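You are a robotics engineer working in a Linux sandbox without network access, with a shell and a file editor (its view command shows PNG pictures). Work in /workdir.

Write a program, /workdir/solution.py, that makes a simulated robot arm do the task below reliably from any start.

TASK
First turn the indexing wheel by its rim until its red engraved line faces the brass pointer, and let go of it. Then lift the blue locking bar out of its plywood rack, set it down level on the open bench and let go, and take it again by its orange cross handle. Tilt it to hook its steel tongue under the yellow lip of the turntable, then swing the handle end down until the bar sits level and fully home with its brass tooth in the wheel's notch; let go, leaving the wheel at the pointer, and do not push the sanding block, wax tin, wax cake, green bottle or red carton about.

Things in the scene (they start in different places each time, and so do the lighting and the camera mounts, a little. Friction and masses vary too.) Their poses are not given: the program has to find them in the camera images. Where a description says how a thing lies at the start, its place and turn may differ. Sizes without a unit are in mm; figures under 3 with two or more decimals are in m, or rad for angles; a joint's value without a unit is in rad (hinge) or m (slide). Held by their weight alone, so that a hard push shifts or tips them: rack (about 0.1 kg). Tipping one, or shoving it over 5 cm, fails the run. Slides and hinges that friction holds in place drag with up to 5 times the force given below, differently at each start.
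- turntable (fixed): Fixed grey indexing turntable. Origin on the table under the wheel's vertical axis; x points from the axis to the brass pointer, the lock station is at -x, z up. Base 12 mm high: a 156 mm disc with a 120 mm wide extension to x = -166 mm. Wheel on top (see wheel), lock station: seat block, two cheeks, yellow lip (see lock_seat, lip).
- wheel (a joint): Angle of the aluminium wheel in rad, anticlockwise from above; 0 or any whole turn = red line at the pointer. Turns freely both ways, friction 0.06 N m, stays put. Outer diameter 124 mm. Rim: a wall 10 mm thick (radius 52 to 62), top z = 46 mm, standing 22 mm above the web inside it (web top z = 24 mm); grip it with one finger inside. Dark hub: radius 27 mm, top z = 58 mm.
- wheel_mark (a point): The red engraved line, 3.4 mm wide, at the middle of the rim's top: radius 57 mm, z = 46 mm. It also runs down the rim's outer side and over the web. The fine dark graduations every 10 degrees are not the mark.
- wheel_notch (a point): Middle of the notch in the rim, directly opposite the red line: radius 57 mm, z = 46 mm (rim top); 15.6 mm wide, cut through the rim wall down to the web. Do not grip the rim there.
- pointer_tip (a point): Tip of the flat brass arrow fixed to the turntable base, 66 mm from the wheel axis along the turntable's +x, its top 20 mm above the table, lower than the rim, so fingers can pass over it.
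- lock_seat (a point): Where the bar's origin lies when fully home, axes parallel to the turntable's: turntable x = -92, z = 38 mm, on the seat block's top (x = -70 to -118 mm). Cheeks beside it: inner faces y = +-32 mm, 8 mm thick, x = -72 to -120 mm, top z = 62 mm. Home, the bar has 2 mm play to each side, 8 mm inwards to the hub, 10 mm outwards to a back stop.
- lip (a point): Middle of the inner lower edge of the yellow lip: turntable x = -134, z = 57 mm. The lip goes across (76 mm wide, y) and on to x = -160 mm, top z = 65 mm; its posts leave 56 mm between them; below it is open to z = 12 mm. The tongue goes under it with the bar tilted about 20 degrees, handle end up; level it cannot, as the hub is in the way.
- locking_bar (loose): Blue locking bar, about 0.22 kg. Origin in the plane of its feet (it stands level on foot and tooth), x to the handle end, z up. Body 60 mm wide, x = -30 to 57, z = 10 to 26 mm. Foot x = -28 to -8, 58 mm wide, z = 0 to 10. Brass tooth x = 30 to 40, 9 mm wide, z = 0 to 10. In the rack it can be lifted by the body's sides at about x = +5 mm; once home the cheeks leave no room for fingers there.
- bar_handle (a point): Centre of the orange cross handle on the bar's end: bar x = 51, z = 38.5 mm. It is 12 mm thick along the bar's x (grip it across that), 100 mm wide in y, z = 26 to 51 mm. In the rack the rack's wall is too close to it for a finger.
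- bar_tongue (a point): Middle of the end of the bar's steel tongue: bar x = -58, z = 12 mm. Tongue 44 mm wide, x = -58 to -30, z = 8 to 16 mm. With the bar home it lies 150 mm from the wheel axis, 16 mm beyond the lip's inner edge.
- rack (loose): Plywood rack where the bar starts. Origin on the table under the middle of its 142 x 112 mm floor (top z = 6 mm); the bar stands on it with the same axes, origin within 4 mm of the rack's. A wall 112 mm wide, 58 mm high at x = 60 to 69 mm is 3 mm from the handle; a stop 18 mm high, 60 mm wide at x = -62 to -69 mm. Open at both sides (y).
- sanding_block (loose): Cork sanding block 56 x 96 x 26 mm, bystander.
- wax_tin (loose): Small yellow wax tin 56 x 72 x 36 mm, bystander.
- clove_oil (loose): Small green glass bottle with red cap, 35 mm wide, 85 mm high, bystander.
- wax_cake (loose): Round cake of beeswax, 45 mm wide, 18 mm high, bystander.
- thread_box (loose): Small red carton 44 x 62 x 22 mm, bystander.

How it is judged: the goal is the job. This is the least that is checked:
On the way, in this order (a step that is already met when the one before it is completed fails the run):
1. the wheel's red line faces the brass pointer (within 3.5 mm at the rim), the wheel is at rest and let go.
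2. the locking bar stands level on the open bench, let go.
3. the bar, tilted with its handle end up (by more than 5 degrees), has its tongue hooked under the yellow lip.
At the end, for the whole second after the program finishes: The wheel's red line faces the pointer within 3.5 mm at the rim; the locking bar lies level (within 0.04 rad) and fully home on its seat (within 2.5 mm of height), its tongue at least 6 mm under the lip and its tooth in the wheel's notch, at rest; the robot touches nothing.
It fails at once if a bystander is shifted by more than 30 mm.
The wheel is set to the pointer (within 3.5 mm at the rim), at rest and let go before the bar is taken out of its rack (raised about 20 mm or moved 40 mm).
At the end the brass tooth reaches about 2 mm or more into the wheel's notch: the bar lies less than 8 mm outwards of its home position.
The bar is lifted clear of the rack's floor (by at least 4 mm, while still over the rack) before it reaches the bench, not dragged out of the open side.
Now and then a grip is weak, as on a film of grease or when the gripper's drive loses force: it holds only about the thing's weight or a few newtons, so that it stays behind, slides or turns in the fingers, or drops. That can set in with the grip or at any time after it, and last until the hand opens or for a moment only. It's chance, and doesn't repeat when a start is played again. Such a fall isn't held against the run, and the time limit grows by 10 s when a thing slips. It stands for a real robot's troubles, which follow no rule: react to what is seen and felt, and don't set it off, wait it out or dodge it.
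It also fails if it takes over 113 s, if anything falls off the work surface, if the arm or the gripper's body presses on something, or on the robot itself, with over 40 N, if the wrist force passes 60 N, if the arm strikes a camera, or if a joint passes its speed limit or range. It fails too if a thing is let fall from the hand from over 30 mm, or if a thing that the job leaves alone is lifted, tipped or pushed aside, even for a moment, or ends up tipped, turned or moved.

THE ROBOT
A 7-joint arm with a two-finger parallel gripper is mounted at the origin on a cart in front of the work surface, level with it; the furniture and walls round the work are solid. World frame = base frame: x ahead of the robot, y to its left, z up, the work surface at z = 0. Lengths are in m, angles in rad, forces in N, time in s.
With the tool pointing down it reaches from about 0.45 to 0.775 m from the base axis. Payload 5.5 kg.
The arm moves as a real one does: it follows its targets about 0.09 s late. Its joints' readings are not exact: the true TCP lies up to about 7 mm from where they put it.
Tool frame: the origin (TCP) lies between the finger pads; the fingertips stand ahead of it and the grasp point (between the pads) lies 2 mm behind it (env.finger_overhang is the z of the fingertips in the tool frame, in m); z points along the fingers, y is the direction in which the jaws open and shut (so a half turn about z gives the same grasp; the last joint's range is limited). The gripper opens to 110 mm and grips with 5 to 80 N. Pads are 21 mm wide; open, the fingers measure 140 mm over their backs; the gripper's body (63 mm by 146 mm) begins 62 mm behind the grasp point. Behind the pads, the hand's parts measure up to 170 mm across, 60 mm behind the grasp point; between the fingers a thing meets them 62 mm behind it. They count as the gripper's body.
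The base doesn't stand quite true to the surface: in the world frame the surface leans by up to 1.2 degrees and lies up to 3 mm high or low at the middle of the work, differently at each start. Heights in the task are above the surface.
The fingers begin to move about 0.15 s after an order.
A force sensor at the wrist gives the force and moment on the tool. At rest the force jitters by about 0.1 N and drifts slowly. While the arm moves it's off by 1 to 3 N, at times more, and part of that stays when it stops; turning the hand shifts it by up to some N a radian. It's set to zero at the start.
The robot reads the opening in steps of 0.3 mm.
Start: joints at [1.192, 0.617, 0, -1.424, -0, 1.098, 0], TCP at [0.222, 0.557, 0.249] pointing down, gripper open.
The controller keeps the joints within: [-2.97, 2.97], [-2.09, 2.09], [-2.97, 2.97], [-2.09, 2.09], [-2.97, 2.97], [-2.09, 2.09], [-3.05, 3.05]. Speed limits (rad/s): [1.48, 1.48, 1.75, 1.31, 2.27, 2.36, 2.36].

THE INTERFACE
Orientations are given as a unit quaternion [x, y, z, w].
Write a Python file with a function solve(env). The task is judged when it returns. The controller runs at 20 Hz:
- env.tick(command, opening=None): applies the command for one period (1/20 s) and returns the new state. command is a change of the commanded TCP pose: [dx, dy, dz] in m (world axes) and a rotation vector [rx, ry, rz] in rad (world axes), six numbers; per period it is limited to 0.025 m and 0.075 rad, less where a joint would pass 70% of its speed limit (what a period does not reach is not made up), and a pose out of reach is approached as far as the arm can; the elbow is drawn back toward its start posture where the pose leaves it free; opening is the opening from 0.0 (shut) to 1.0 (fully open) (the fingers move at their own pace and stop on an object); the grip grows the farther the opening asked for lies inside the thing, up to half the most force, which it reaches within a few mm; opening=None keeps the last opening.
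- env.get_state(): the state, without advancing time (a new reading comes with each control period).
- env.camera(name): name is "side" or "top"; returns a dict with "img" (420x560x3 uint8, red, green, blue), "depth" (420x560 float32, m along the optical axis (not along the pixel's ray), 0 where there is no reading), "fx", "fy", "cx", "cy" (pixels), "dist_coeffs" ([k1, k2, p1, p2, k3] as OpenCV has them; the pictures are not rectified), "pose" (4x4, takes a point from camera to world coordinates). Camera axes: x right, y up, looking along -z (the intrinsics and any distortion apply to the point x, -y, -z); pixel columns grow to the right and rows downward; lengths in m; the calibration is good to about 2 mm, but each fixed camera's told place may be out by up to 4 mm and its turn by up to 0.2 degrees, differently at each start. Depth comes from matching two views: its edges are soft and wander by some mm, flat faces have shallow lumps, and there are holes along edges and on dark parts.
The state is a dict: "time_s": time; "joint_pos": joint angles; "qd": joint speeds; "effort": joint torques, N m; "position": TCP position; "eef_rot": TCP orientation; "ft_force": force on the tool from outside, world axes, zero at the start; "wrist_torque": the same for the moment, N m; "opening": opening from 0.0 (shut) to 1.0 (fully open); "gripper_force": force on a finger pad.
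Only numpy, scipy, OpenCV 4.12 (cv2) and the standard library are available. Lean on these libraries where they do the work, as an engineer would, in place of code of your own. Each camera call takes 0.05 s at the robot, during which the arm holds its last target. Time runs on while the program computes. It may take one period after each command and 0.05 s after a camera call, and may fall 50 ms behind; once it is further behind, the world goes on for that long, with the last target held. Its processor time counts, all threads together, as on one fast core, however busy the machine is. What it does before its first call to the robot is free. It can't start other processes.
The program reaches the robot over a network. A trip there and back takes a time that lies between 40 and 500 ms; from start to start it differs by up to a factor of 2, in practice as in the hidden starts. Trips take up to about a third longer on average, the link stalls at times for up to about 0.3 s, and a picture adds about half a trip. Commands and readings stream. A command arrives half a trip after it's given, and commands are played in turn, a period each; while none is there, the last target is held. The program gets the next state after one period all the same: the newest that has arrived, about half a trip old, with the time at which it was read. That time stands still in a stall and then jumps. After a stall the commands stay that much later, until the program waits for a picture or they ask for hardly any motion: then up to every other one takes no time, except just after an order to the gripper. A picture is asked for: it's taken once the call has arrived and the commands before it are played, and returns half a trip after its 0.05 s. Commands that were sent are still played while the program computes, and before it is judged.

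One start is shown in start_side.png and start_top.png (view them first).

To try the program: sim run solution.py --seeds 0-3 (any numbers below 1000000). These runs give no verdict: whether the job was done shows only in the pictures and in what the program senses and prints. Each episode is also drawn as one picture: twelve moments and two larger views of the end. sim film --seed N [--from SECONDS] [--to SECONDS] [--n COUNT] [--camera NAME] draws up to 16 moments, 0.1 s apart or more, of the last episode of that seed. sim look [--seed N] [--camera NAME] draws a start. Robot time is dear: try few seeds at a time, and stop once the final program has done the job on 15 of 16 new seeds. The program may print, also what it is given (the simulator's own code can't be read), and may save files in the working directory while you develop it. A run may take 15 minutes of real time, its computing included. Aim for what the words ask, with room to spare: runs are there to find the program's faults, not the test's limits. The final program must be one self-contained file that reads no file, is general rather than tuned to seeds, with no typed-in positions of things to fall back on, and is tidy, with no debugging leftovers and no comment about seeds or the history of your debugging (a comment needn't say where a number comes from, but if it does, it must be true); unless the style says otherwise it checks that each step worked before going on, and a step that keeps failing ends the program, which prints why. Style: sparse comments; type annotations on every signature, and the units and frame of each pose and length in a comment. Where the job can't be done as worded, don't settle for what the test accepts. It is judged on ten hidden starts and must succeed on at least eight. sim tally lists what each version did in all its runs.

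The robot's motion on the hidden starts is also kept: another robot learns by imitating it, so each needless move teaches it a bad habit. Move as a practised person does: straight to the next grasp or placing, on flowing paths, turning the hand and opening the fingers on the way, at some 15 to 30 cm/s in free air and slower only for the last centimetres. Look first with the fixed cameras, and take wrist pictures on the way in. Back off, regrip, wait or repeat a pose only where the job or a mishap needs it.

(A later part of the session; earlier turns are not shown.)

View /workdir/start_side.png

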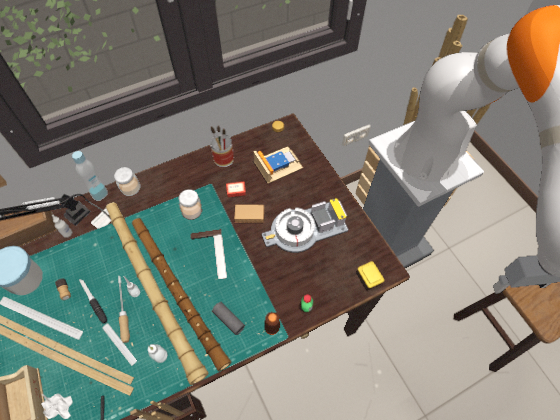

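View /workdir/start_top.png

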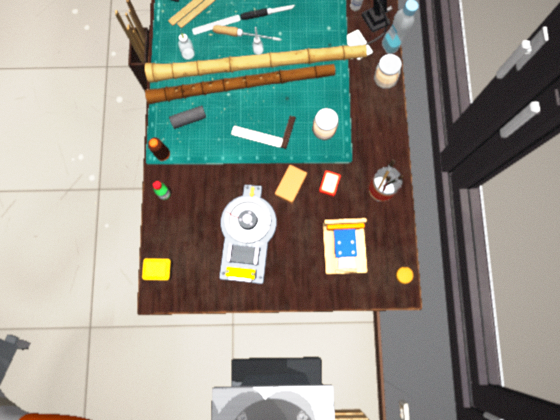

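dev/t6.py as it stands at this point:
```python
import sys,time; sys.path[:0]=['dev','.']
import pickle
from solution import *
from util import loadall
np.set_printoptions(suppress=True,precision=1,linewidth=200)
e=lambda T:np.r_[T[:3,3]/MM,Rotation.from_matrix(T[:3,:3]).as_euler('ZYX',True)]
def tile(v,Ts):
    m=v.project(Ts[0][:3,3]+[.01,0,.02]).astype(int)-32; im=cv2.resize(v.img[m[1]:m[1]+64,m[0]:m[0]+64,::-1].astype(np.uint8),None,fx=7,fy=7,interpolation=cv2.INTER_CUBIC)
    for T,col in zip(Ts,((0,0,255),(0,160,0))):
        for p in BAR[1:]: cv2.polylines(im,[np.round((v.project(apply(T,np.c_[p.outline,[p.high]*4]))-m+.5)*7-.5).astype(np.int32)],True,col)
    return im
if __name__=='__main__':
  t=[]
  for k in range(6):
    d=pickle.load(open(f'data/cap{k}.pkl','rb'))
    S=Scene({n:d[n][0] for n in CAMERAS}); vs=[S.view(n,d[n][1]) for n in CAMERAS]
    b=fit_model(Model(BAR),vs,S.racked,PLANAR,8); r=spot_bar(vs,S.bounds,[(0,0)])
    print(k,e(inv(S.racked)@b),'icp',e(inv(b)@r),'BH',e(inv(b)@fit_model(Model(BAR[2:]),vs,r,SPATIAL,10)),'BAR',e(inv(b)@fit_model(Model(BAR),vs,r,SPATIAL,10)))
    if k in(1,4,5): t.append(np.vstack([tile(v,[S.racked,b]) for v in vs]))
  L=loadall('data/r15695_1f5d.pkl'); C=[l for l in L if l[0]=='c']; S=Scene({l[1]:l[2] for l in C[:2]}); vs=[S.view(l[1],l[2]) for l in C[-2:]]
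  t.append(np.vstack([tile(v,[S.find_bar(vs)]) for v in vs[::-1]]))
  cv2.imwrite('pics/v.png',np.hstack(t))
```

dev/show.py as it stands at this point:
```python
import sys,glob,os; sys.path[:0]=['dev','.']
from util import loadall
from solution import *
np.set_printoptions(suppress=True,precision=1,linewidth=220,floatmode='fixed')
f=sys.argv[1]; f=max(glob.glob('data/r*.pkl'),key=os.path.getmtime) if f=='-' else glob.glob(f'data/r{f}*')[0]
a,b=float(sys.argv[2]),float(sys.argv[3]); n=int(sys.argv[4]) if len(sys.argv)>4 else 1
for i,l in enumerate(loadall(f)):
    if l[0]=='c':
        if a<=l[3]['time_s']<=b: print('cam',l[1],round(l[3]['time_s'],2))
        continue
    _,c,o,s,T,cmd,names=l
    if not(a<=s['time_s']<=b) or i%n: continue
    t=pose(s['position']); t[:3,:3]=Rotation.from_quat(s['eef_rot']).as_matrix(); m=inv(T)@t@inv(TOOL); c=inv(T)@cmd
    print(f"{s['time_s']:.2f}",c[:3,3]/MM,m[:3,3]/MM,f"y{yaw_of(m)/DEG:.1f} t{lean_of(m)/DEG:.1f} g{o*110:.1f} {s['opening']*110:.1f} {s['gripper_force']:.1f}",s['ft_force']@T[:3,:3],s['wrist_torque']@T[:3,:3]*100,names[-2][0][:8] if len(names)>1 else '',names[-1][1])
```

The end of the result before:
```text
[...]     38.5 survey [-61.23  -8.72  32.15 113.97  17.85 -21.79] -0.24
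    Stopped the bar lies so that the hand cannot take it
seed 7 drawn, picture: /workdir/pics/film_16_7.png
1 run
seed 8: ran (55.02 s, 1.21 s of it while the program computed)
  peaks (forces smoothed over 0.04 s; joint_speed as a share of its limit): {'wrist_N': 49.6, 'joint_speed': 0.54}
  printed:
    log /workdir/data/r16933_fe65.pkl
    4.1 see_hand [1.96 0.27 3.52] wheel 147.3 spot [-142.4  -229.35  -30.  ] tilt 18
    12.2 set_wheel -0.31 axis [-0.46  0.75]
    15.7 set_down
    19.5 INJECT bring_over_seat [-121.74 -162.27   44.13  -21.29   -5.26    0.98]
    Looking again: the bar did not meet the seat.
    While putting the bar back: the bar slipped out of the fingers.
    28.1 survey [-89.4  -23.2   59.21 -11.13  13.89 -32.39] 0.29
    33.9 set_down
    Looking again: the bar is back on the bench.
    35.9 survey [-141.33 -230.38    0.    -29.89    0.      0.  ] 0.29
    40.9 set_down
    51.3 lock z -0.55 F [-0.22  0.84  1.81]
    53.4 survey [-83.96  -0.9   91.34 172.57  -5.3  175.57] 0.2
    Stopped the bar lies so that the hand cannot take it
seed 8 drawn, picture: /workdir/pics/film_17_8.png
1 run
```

```bash
cd /workdir; cat > dev/t7.py <<'EOF'
import sys,glob,time; sys.path[:0]=['dev','.']
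from t6 import *
import os
def surveys(tag):
    L=loadall(glob.glob(f'data/r{tag}*')[0]); C=[l for l in L if l[0]=='c']; S=Scene({l[1]:l[2] for l in C[:2]})
    for i,l in enumerate(L):
        if i>2 and l[0]=='c' and l[1]=='top' and i+1<len(L) and L[i+1][0]=='c' and any(n[0]=='survey' for n in L[i-1][6]): yield S,[S.view(x[1],x[2]) for x in L[i:i+2]],l[3]['time_s']
if __name__=='__main__':
    t=[]
    for tag in sys.argv[1:]:
        for S,vs,tm in surveys(tag):
            t0=time.process_time(); b=S.find_bar(vs); print(tag,round(tm,1),e(b),'home' if is_home(b) else '','station' if in_station(b) else '',round(time.process_time()-t0,2))
            t.append(np.vstack([tile(v,[b]) for v in vs]))
    while len(t)%4: t.append(t[0]*0)
    cv2.imwrite('pics/v.png',np.vstack([np.hstack(t[i:i+4]) for i in range(0,min(len(t),8),4)]))
EOF
export OMP_NUM_THREADS=1 OPENBLAS_NUM_THREADS=1; python3 dev/t7.py 16852 16933; python3 dev/show.py 16667 37.3 40 2 | cut -c1-135; echo;  python3 dev/show.py 16667 55 57 2 | cut -c1-135; echo; python3 dev/show.py 16667 71.5 79 3 | cut -c1-135
```

View /workdir/pics/v.png

```text
16852 17.1 [ -13.8 -282.2    0.    11.5    0.     0. ]   0.67
16852 31.3 [ -63.6    4.1   35.2 -127.9    6.6   23.2]   0.58
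16852 38.1 [-61.2  -8.7  32.1 114.   17.8 -21.8]   0.53
16933 27.7 [-89.4 -23.2  59.2 -11.1  13.9 -32.4]   0.48
16933 35.5 [-141.3 -230.4    0.   -29.9    0.     0. ]   0.51
16933 53.0 [-84.   -0.9  91.3 172.6  -5.3 175.6]   0.49
37.41 [-31.8   3.1 129.8] [-31.9   0.9 133.3] y0.0 t18.0 g11.2 11.9 24.8 [-0.3 -1.4 -2.1] [-2.7 53.9 -6.2] g 767
37.50 [-31.8   3.2 128.1] [-31.9   1.8 132.3] y0.0 t18.0 g11.2 11.9 24.8 [-0.5 -1.5 -1.9] [-1.6 53.6 -5.9] g 767
37.60 [-31.8   3.2 126.4] [-31.9   2.7 130.8] y0.0 t18.0 g11.2 11.9 24.8 [-0.4 -0.7 -2.4] [-0.8 52.9 -4.5] g 767
37.69 [-31.8   3.2 124.7] [-31.9   3.1 129.4] y0.0 t18.0 g11.2 11.9 24.8 [-0.3 -1.1 -2.2] [-1.6 52.8 -5.1] g 767
37.80 [-31.8   3.2 123.1] [-31.9   3.2 127.6] y0.0 t18.0 g11.2 11.9 24.8 [ 0.1 -1.7 -2.0] [-4.4 53.2 -4.4] g 767
37.89 [-31.8   3.2 121.4] [-31.9   3.2 126.1] y0.0 t18.0 g11.2 11.9 24.8 [-0.0 -1.5 -2.3] [-8.3 51.9 -4.9] g 767
38.00 [-31.8   3.2 119.8] [-31.9   3.2 124.3] y0.0 t18.0 g11.2 11.9 24.8 [-0.1 -1.6 -2.1] [-11.4  53.7  -6.0] g 767
38.11 [-31.8   3.2 118.1] [-31.9   3.1 122.5] y0.0 t18.0 g11.2 11.9 24.8 [-0.1 -1.8 -1.9] [-16.6  52.3  -5.8] g 767
38.18 [-31.8   3.2 116.4] [-31.9   3.1 121.3] y0.0 t18.0 g11.2 11.9 24.8 [-0.4 -1.9 -2.3] [-18.7  54.5  -6.3] g 767
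38.29 [-31.8   3.2 114.9] [-31.9   3.1 119.7] y0.0 t18.0 g11.2 11.9 25.0 [-0.1 -2.2 -1.5] [-21.6  51.1  -6.6] g 767
38.39 [-31.8   3.2 113.3] [-31.7   3.1 118.2] y-0.0 t18.0 g11.2 11.9 25.5 [ 0.7 -3.5 -1.5] [-49.3  49.1  -5.5] g 767
38.49 [-31.8   3.2 113.3] [-31.9   2.9 116.4] y0.0 t18.0 g11.2 11.9 25.5 [-0.3 -5.4 -0.7] [-105.2   48.7   -3.5] g 767
38.60 [-31.8   3.2 113.3] [-31.9   2.9 114.7] y0.0 t18.0 g11.2 11.9 25.5 [ 0.1 -5.8 -1.4] [-114.0   49.8   -8.3] g 767
38.70 [-31.8   3.2 113.3] [-31.9   2.8 113.4] y0.0 t18.0 g10.4 11.9 25.4 [ 0.0 -6.5 -1.3] [-119.3   49.7   -8.8] put_back 770
38.80 [-31.8   3.2 113.4] [-31.9   2.8 113.2] y-0.0 t18.0 g10.4 11.9 25.5 [-0.0 -6.5 -1.2] [-124.8   46.3   -9.7] put_back 770
38.90 [-31.8   3.1 113.9] [-31.9   2.8 113.2] y0.0 t18.0 g10.4 11.9 25.5 [ 0.1 -6.8 -0.9] [-129.9   44.4  -11.1] put_back 770
39.01 [-31.9   2.9 114.5] [-31.9   2.8 113.2] y-0.0 t18.0 g10.4 11.9 25.5 [ 0.1 -6.8 -0.9] [-128.9   46.3  -10.6] put_back 770
39.08 [-31.9   2.9 114.9] [-32.0   2.8 113.3] y-0.0 t18.0 g10.4 11.9 39.2 [-0.5 -6.7 -1.9] [-136.9   58.6   -9.3] put_back 770
39.20 [-31.9   2.8 114.9] [-32.1   2.7 113.8] y0.0 t17.9 g10.4 11.9 40.0 [-0.6 -5.6 -2.6] [-100.9   57.4   -7.7] put_back 770
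39.29 [-31.9   2.8 114.9] [-32.0   2.6 114.3] y0.0 t17.9 g10.4 11.9 40.0 [-0.3 -4.7 -2.7] [-84.3  54.1  -6.8] put_back 770
39.38 [-31.9   2.8 114.9] [-32.1   2.6 114.6] y0.0 t17.9 g10.4 11.9 40.0 [-0.4 -4.3 -2.8] [-77.1  55.2  -6.7] put_back 770
39.50 [-31.9   2.8 114.9] [-32.0   2.6 114.8] y0.0 t17.9 g10.4 11.9 40.0 [-0.2 -4.1 -2.7] [-74.4  51.7  -6.5] put_back 770
39.59 [-31.9   2.8 114.9] [-32.1   2.6 114.8] y0.0 t17.9 g10.4 11.9 40.0 [-0.5 -4.2 -2.8] [-72.6  50.3  -7.3] put_back 770
39.70 [-31.9   2.8 115.3] [-32.0   2.6 114.8] y0.0 t17.9 g10.4 11.9 40.0 [-0.3 -4.3 -2.9] [-72.2  51.3  -7.0] put_back 770
39.79 [-31.9   2.8 118.4] [-32.0   2.6 114.8] y0.0 t17.9 g10.4 11.9 40.0 [ 0.0 -4.5 -2.6] [-82.7  42.2  -7.8] put_back 770
39.90 [-31.9   1.8 127.0] [-32.0   2.6 114.8] y0.0 t17.9 g10.4 11.9 40.0 [ 0.0 -4.6 -3.2] [-81.6  45.4  -8.0] put_back 770
40.00 [-31.9  -4.6 137.6] [-32.1   2.6 115.5] y0.0 t17.9 g10.4 11.9 40.0 [-0.1 -4.1 -3.6] [-69.5  56.8  -7.1] put_back 770

55.09 [-31.8   5.4 128.7] [-31.9   5.4 133.3] y-180.0 t18.0 g11.2 11.9 25.1 [-0.4  0.4 -2.4] [ 1.2 53.8  0.3] g 767
55.18 [-31.8   5.4 127.0] [-31.9   5.4 132.1] y-180.0 t18.0 g11.2 11.9 25.1 [-0.2 -0.1 -2.1] [ 1.4 52.7  0.8] g 767
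55.28 [-31.8   5.4 125.6] [-31.9   5.4 130.4] y-180.0 t18.0 g11.2 11.9 25.1 [-0.1  0.3 -2.5] [ 1.3 54.0 -0.4] g 767
55.39 [-31.8   5.4 124.0] [-31.9   5.4 128.5] y-180.0 t18.0 g11.2 11.9 25.2 [ 0.0 -0.4 -1.8] [ 0.4 49.7 -0.2] g 767
55.46 [-31.8   5.4 122.3] [-31.7   5.4 127.5] y180.0 t18.0 g11.2 11.9 26.8 [ 1.2 -0.3  3.4] [-0.5 24.4 -4.0] g 767
55.58 [-31.8   5.4 122.3] [-31.4   5.5 126.0] y180.0 t18.1 g11.2 11.9 31.4 [ 2.1 -1.3 10.1] [  1.7 -10.4  -7.3] g 767
55.67 [-31.8   5.4 122.3] [-31.2   5.5 124.7] y180.0 t18.1 g11.2 11.9 36.7 [ 2.8 -1.9 13.2] [ -0.0 -20.0  -8.4] g 767
55.79 [-31.8   5.4 122.3] [-31.1   5.6 123.2] y180.0 t18.1 g10.4 12.2 41.2 [ 3.4 -1.4 15.7] [  6.6 -32.2 -10.0] put_back 770
55.88 [-31.7   5.4 122.5] [-31.1   5.6 123.0] y180.0 t18.1 g10.4 12.2 41.3 [ 3.3 -1.6 15.8] [  9.9 -25.5  -9.5] put_back 770
55.99 [-31.5   5.5 123.1] [-31.1   5.6 122.9] y180.0 t18.1 g10.4 12.2 41.3 [ 3.2 -1.5 15.8] [ 10.1 -24.9  -9.3] put_back 770
56.09 [-31.3   5.5 124.0] [-31.1   5.6 123.0] y180.0 t18.1 g10.4 12.2 41.3 [ 3.0 -1.7 15.7] [ 12.4 -21.5  -9.3] put_back 770
56.13 [-31.1   5.6 124.6] [-31.1   5.6 123.0] y180.0 t18.1 g10.4 12.2 41.3 [ 2.5 -1.4 15.2] [ 14.4 -10.3  -7.8] put_back 770
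56.29 [-31.1   5.6 124.7] [-31.2   5.6 123.6] y180.0 t18.1 g10.4 12.2 41.0 [-1.8  0.3 10.5] [42.4 98.7  5.5] put_back 770
56.38 [-31.1   5.6 124.7] [-31.3   5.6 124.1] y180.0 t18.1 g10.4 12.2 40.8 [-2.6  0.7  8.8] [ 39.3 115.1   6.8] put_back 770
56.50 [-31.1   5.6 124.7] [-31.1   5.7 124.7] y180.0 t18.1 g10.4 11.9 40.5 [-2.3  0.5  7.8] [ 31.8 110.5   6.2] put_back 770
56.59 [-31.1   5.6 124.7] [-31.1   5.7 124.8] y180.0 t18.1 g10.4 11.9 40.4 [-2.6  0.5  7.4] [ 30.5 110.7   6.5] put_back 770
56.70 [-31.1   5.6 124.7] [-31.1   5.7 124.8] y180.0 t18.1 g10.4 11.9 40.4 [-2.5  0.4  7.3] [ 31.9 110.2   5.5] put_back 770
56.79 [-31.1   5.6 125.1] [-31.1   5.7 124.8] y180.0 t18.1 g10.4 11.9 40.4 [-2.3  0.6  7.1] [ 31.1 110.0   5.7] put_back 770
56.89 [-31.1   5.5 128.1] [-31.1   5.7 124.8] y180.0 t18.1 g10.4 11.9 40.4 [-2.6  0.5  7.1] [ 30.1 109.6   6.8] put_back 770
56.99 [-31.1   3.0 134.9] [-31.1   5.7 124.9] y180.0 t18.1 g10.4 11.9 40.4 [-2.1  0.2  6.8] [ 29.6 105.3   6.4] put_back 770

71.63 [-31.8   3.2 133.5] [-31.9   3.2 134.2] y0.0 t18.0 g11.2 11.9 24.8 [-0.2 -1.0 -2.1] [-2.4 52.5 -4.7] g 767
71.78 [-31.8   3.2 131.3] [-31.9   3.2 134.0] y0.0 t18.0 g11.2 11.9 24.8 [-0.2 -1.1 -2.0] [-2.5 51.5 -2.3] g 767
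71.90 [-31.8   3.2 128.7] [-31.9   3.2 133.5] y0.0 t18.0 g11.2 11.9 24.8 [-0.3 -0.9 -2.3] [-1.8 52.2 -4.3] g 767
72.08 [-31.8   3.2 126.3] [-31.9   3.2 131.0] y0.0 t18.0 g11.2 11.9 24.8 [-0.3 -0.9 -2.2] [-1.8 53.5 -4.0] g 767
72.23 [-31.8   3.2 123.9] [-31.9   3.2 128.4] y0.0 t18.0 g11.2 11.9 24.8 [-0.1 -0.8 -2.2] [-1.9 52.8 -3.8] g 767
72.38 [-31.8   3.2 121.4] [-31.9   3.2 126.0] y0.0 t18.0 g11.2 11.9 24.8 [-0.5 -1.0 -2.4] [-6.2 54.2 -3.2] g 767
72.53 [-31.8   3.2 119.0] [-31.9   3.1 123.7] y0.0 t18.0 g11.2 11.9 24.8 [ 0.2 -1.1 -1.9] [-12.6  54.1  -4.4] g 767
72.68 [-31.8   3.2 116.7] [-31.9   3.1 121.1] y0.0 t18.0 g11.2 11.9 24.8 [-0.4 -1.6 -1.8] [-19.0  52.4  -6.1] g 767
72.80 [-31.8   3.2 114.2] [-31.9   3.1 119.3] y0.0 t18.0 g11.2 11.9 25.3 [ 0.3 -2.1  0.0] [-27.8  40.1  -6.8] g 767
72.98 [-31.8   3.2 112.0] [-31.9   2.9 116.4] y-0.0 t18.0 g11.2 11.9 25.5 [-0.1 -5.1 -1.0] [-104.7   48.4   -2.8] g 767
73.12 [-31.8   3.2 109.8] [-31.9   2.8 114.2] y0.0 t18.0 g11.2 11.9 25.5 [ 0.5 -5.5 -1.4] [-116.5   49.5   -6.2] g 767
73.26 [-31.8   3.2 109.8] [-31.9   2.8 112.0] y0.0 t18.0 g11.2 11.9 25.5 [-0.1 -6.7 -1.1] [-130.1   48.5  -10.5] g 767
73.43 [-31.8   3.2 108.9] [-31.9   2.7 109.9] y-0.0 t18.0 g11.2 11.9 25.4 [-0.2 -6.9 -1.5] [-140.8   45.6  -14.9] g 767
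73.59 [-31.8   3.2 107.7] [-31.9   2.8 109.6] y-0.0 t18.0 g11.2 11.9 25.5 [-0.2 -7.0 -1.0] [-140.8   50.5  -15.1] g 767
73.73 [-31.8   3.2 106.9] [-31.9   2.7 108.6] y-0.0 t18.0 g11.2 11.9 25.5 [-0.1 -7.3 -1.0] [-146.0   44.6  -15.3] g 767
73.88 [-31.8   3.2 106.0] [-31.9   2.7 107.5] y-0.0 t18.0 g11.2 11.9 25.5 [ 0.1 -7.2 -0.8] [-146.5   46.9  -16.8] g 767
74.03 [-31.8   3.2 105.0] [-31.9   2.7 106.7] y-0.0 t18.0 g11.2 11.9 25.5 [ 0.2 -7.5 -0.7] [-149.6   45.5  -15.9] g 767
74.18 [-31.8   3.2 104.1] [-31.9   2.7 105.8] y-0.0 t18.0 g11.2 11.9 25.5 [-0.2 -7.5 -0.2] [-150.1   45.3  -16.5] g 767
74.33 [-31.8   3.2 103.2] [-31.9   2.7 104.8] y-0.0 t18.0 g11.2 11.9 25.9 [ 0.6 -7.6  0.3] [-153.8   28.0  -19.8] g 767
74.49 [-31.9   3.2 103.0] [-31.6   2.7 104.1] y-0.0 t18.0 g11.2 11.9 28.1 [ 2.5 -8.4  6.2] [-164.5  -11.8  -22.0] g 767
74.62 [-33.3   3.2 104.0] [-31.3   2.8 103.5] y-0.0 t18.0 g11.2 11.9 30.5 [ 3.3 -8.0 10.1] [-155.1  -35.9  -20.4] g 767
74.78 [-36.9   3.2 104.7] [-31.4   2.8 103.5] y-0.0 t18.1 g11.5 11.9 29.6 [ 4.3 -8.0  9.4] [-157.4  -49.5  -22.9] g 767
74.93 [-41.7   3.2 103.5] [-33.3   2.7 104.3] y-0.0 t17.9 g11.5 11.9 25.6 [ 3.6 -8.6  4.1] [-174.9  -27.2  -25.8] g 767
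75.06 [-45.1   3.2 101.9] [-36.7   2.7 104.5] y-0.0 t17.3 g11.5 11.9 18.8 [ 1.3 -7.2 -0.9] [-144.4   17.6  -21.5] g 767
75.23 [-47.5   3.2  99.8] [-42.0   2.7 103.2] y-0.0 t15.7 g11.5 11.9 16.5 [ 1.4 -7.9 -1.7] [-160.9    6.3  -23.8] g 767
75.38 [-48.9   3.2  96.7] [-45.2   2.7 101.7] y-0.0 t14.4 g11.5 11.9 16.4 [ 0.8 -8.2 -1.5] [-163.4    2.8  -22.8] g 767
75.54 [-48.2   3.2  94.0] [-47.8   2.7  99.3] y-0.0 t12.3 g11.5 11.9 16.3 [ 0.9 -9.3 -1.2] [-165.7   -2.4  -19.8] g 767
75.68 [-46.5   3.2  91.2] [-48.8   2.7  96.4] y-0.0 t10.0 g11.5 11.9 16.3 [ 1.3 -7.7 -1.2] [-156.0   -1.0  -14.9] g 767
75.83 [-44.7   3.2  88.5] [-48.2   2.7  93.9] y-0.0 t8.1 g11.5 11.9 16.4 [-0.3 -7.3 -1.5] [-144.6   16.4   -6.5] g 767
75.97 [-43.2   3.2  86.1] [-46.6   2.8  91.2] y-0.0 t6.1 g11.5 11.9 16.7 [-0.3 -5.9 -0.7] [-125.0   23.8   -0.2] g 767
76.13 [-41.7   3.2  83.9] [-44.8   2.8  88.4] y-0.0 t4.1 g11.5 11.9 17.2 [-0.8 -5.6  1.0] [-109.8   23.1    3.1] g 767
76.28 [-41.0   3.2  82.9] [-43.0   2.9  86.3] y-0.0 t2.3 g11.5 11.9 21.6 [-3.2 -7.8 23.8] [-131.2   74.3    8.7] g 767
76.42 [-41.1   3.2  83.0] [-41.3   3.1  84.8] y-0.0 t0.9 g10.4 12.2 24.3 [-8.4 -6.7 45.3] [-123.2  181.0    7.7] put_back 770
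76.58 [-41.7   3.1  84.5] [-40.8   3.0  83.3] y-0.0 t0.1 g10.4 11.9 17.9 [ 1.4 -5.2  2.6] [-79.4  -0.3  -3.4] put_back 770
76.74 [-42.7   3.0  86.7] [-41.1   2.9  83.2] y-0.0 t0.2 g10.4 11.9 40.1 [ 0.0 -4.6  4.8] [-67.8  40.4  -3.5] put_back 770
76.88 [-43.0   2.9  87.3] [-41.9   2.9  84.6] y-0.0 t0.9 g10.4 11.9 40.0 [-1.6 -3.2  0.7] [-42.9  56.5  -3.0] put_back 770
77.01 [-43.0   2.9  87.3] [-42.7   2.9  86.3] y-0.0 t1.8 g10.4 11.9 40.0 [-0.6 -2.5 -2.2] [-27.1  11.9  -3.4] put_back 770
77.18 [-43.0   2.9  87.3] [-43.0   2.9  87.3] y-0.0 t2.3 g10.4 11.9 40.0 [-0.2 -1.4 -2.5] [-2.7  1.2 -3.8] put_back 770
77.33 [-43.0   2.9  87.3] [-43.0   2.9  87.3] y-0.0 t2.3 g10.4 11.9 40.0 [-0.3 -1.2 -1.9] [-1.6  0.4 -4.9] put_back 770
77.48 [-43.3   2.9  87.9] [-43.0   2.9  87.3] y-0.0 t2.3 g10.4 11.9 40.0 [-0.3 -1.3 -2.1] [-1.8 -0.1 -4.4] put_back 770
77.64 [-45.3   3.0  90.8] [-43.0   2.9  87.3] y-0.0 t2.4 g10.4 11.9 40.0 [ 0.1 -1.3 -2.5] [-1.6  0.2 -3.4] put_back 770
77.78 [-48.3   3.1  95.6] [-43.5   2.9  88.0] y-0.0 t2.9 g10.4 11.9 40.0 [ 0.9 -0.5 -2.5] [-1.7 -1.2 -3.5] put_back 770
77.93 [-48.6   3.2  99.8] [-45.4   2.9  91.0] y-0.0 t5.1 g10.4 11.9 40.0 [-0.1 -1.8 -1.7] [-8.6  6.2 -3.9] put_back 770
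78.08 [-44.6   3.2 103.1] [-48.3   2.9  95.5] y-0.0 t8.3 g10.4 11.9 40.0 [-1.5 -3.2 -3.0] [-44.0  23.6  -3.1] put_back 770
78.22 [-39.4   3.2 106.0] [-48.6   3.0  99.5] y0.0 t11.1 g10.4 11.9 40.0 [-1.1 -4.1 -2.2] [-65.8  46.9  -6.8] put_back 770
78.38 [-34.6   3.2 112.0] [-44.9   2.9 102.8] y0.0 t13.2 g10.4 11.9 40.0 [-1.3 -3.8 -2.8] [-64.8  52.9  -6.5] put_back 770
78.53 [-32.1  -0.2 130.3] [-39.4   2.9 106.0] y-0.0 t15.3 g10.4 11.9 40.0 [-0.5 -2.8 -3.7] [-57.8  57.4  -6.1] put_back 770
78.68 [-31.6 -19.8 143.2] [-34.9   2.9 113.1] y0.0 t16.9 g10.4 11.9 40.0 [-1.3 -1.3 -4.4] [-11.4  53.5  -3.4] put_back 770
78.83 [-31.4 -52.7 140.1] [-32.4  -1.3 130.5] y0.0 t17.5 g10.4 11.9 40.0 [ 0.1  0.8 -0.3] [15.3 49.5 -0.3] put_back 770
78.97 [-31.2 -87.4 130.1] [-31.6 -19.7 142.0] y0.0 t16.3 g10.4 11.9 40.0 [0.6 0.9 0.8] [11.7 44.9  0.3] put_back 770
```

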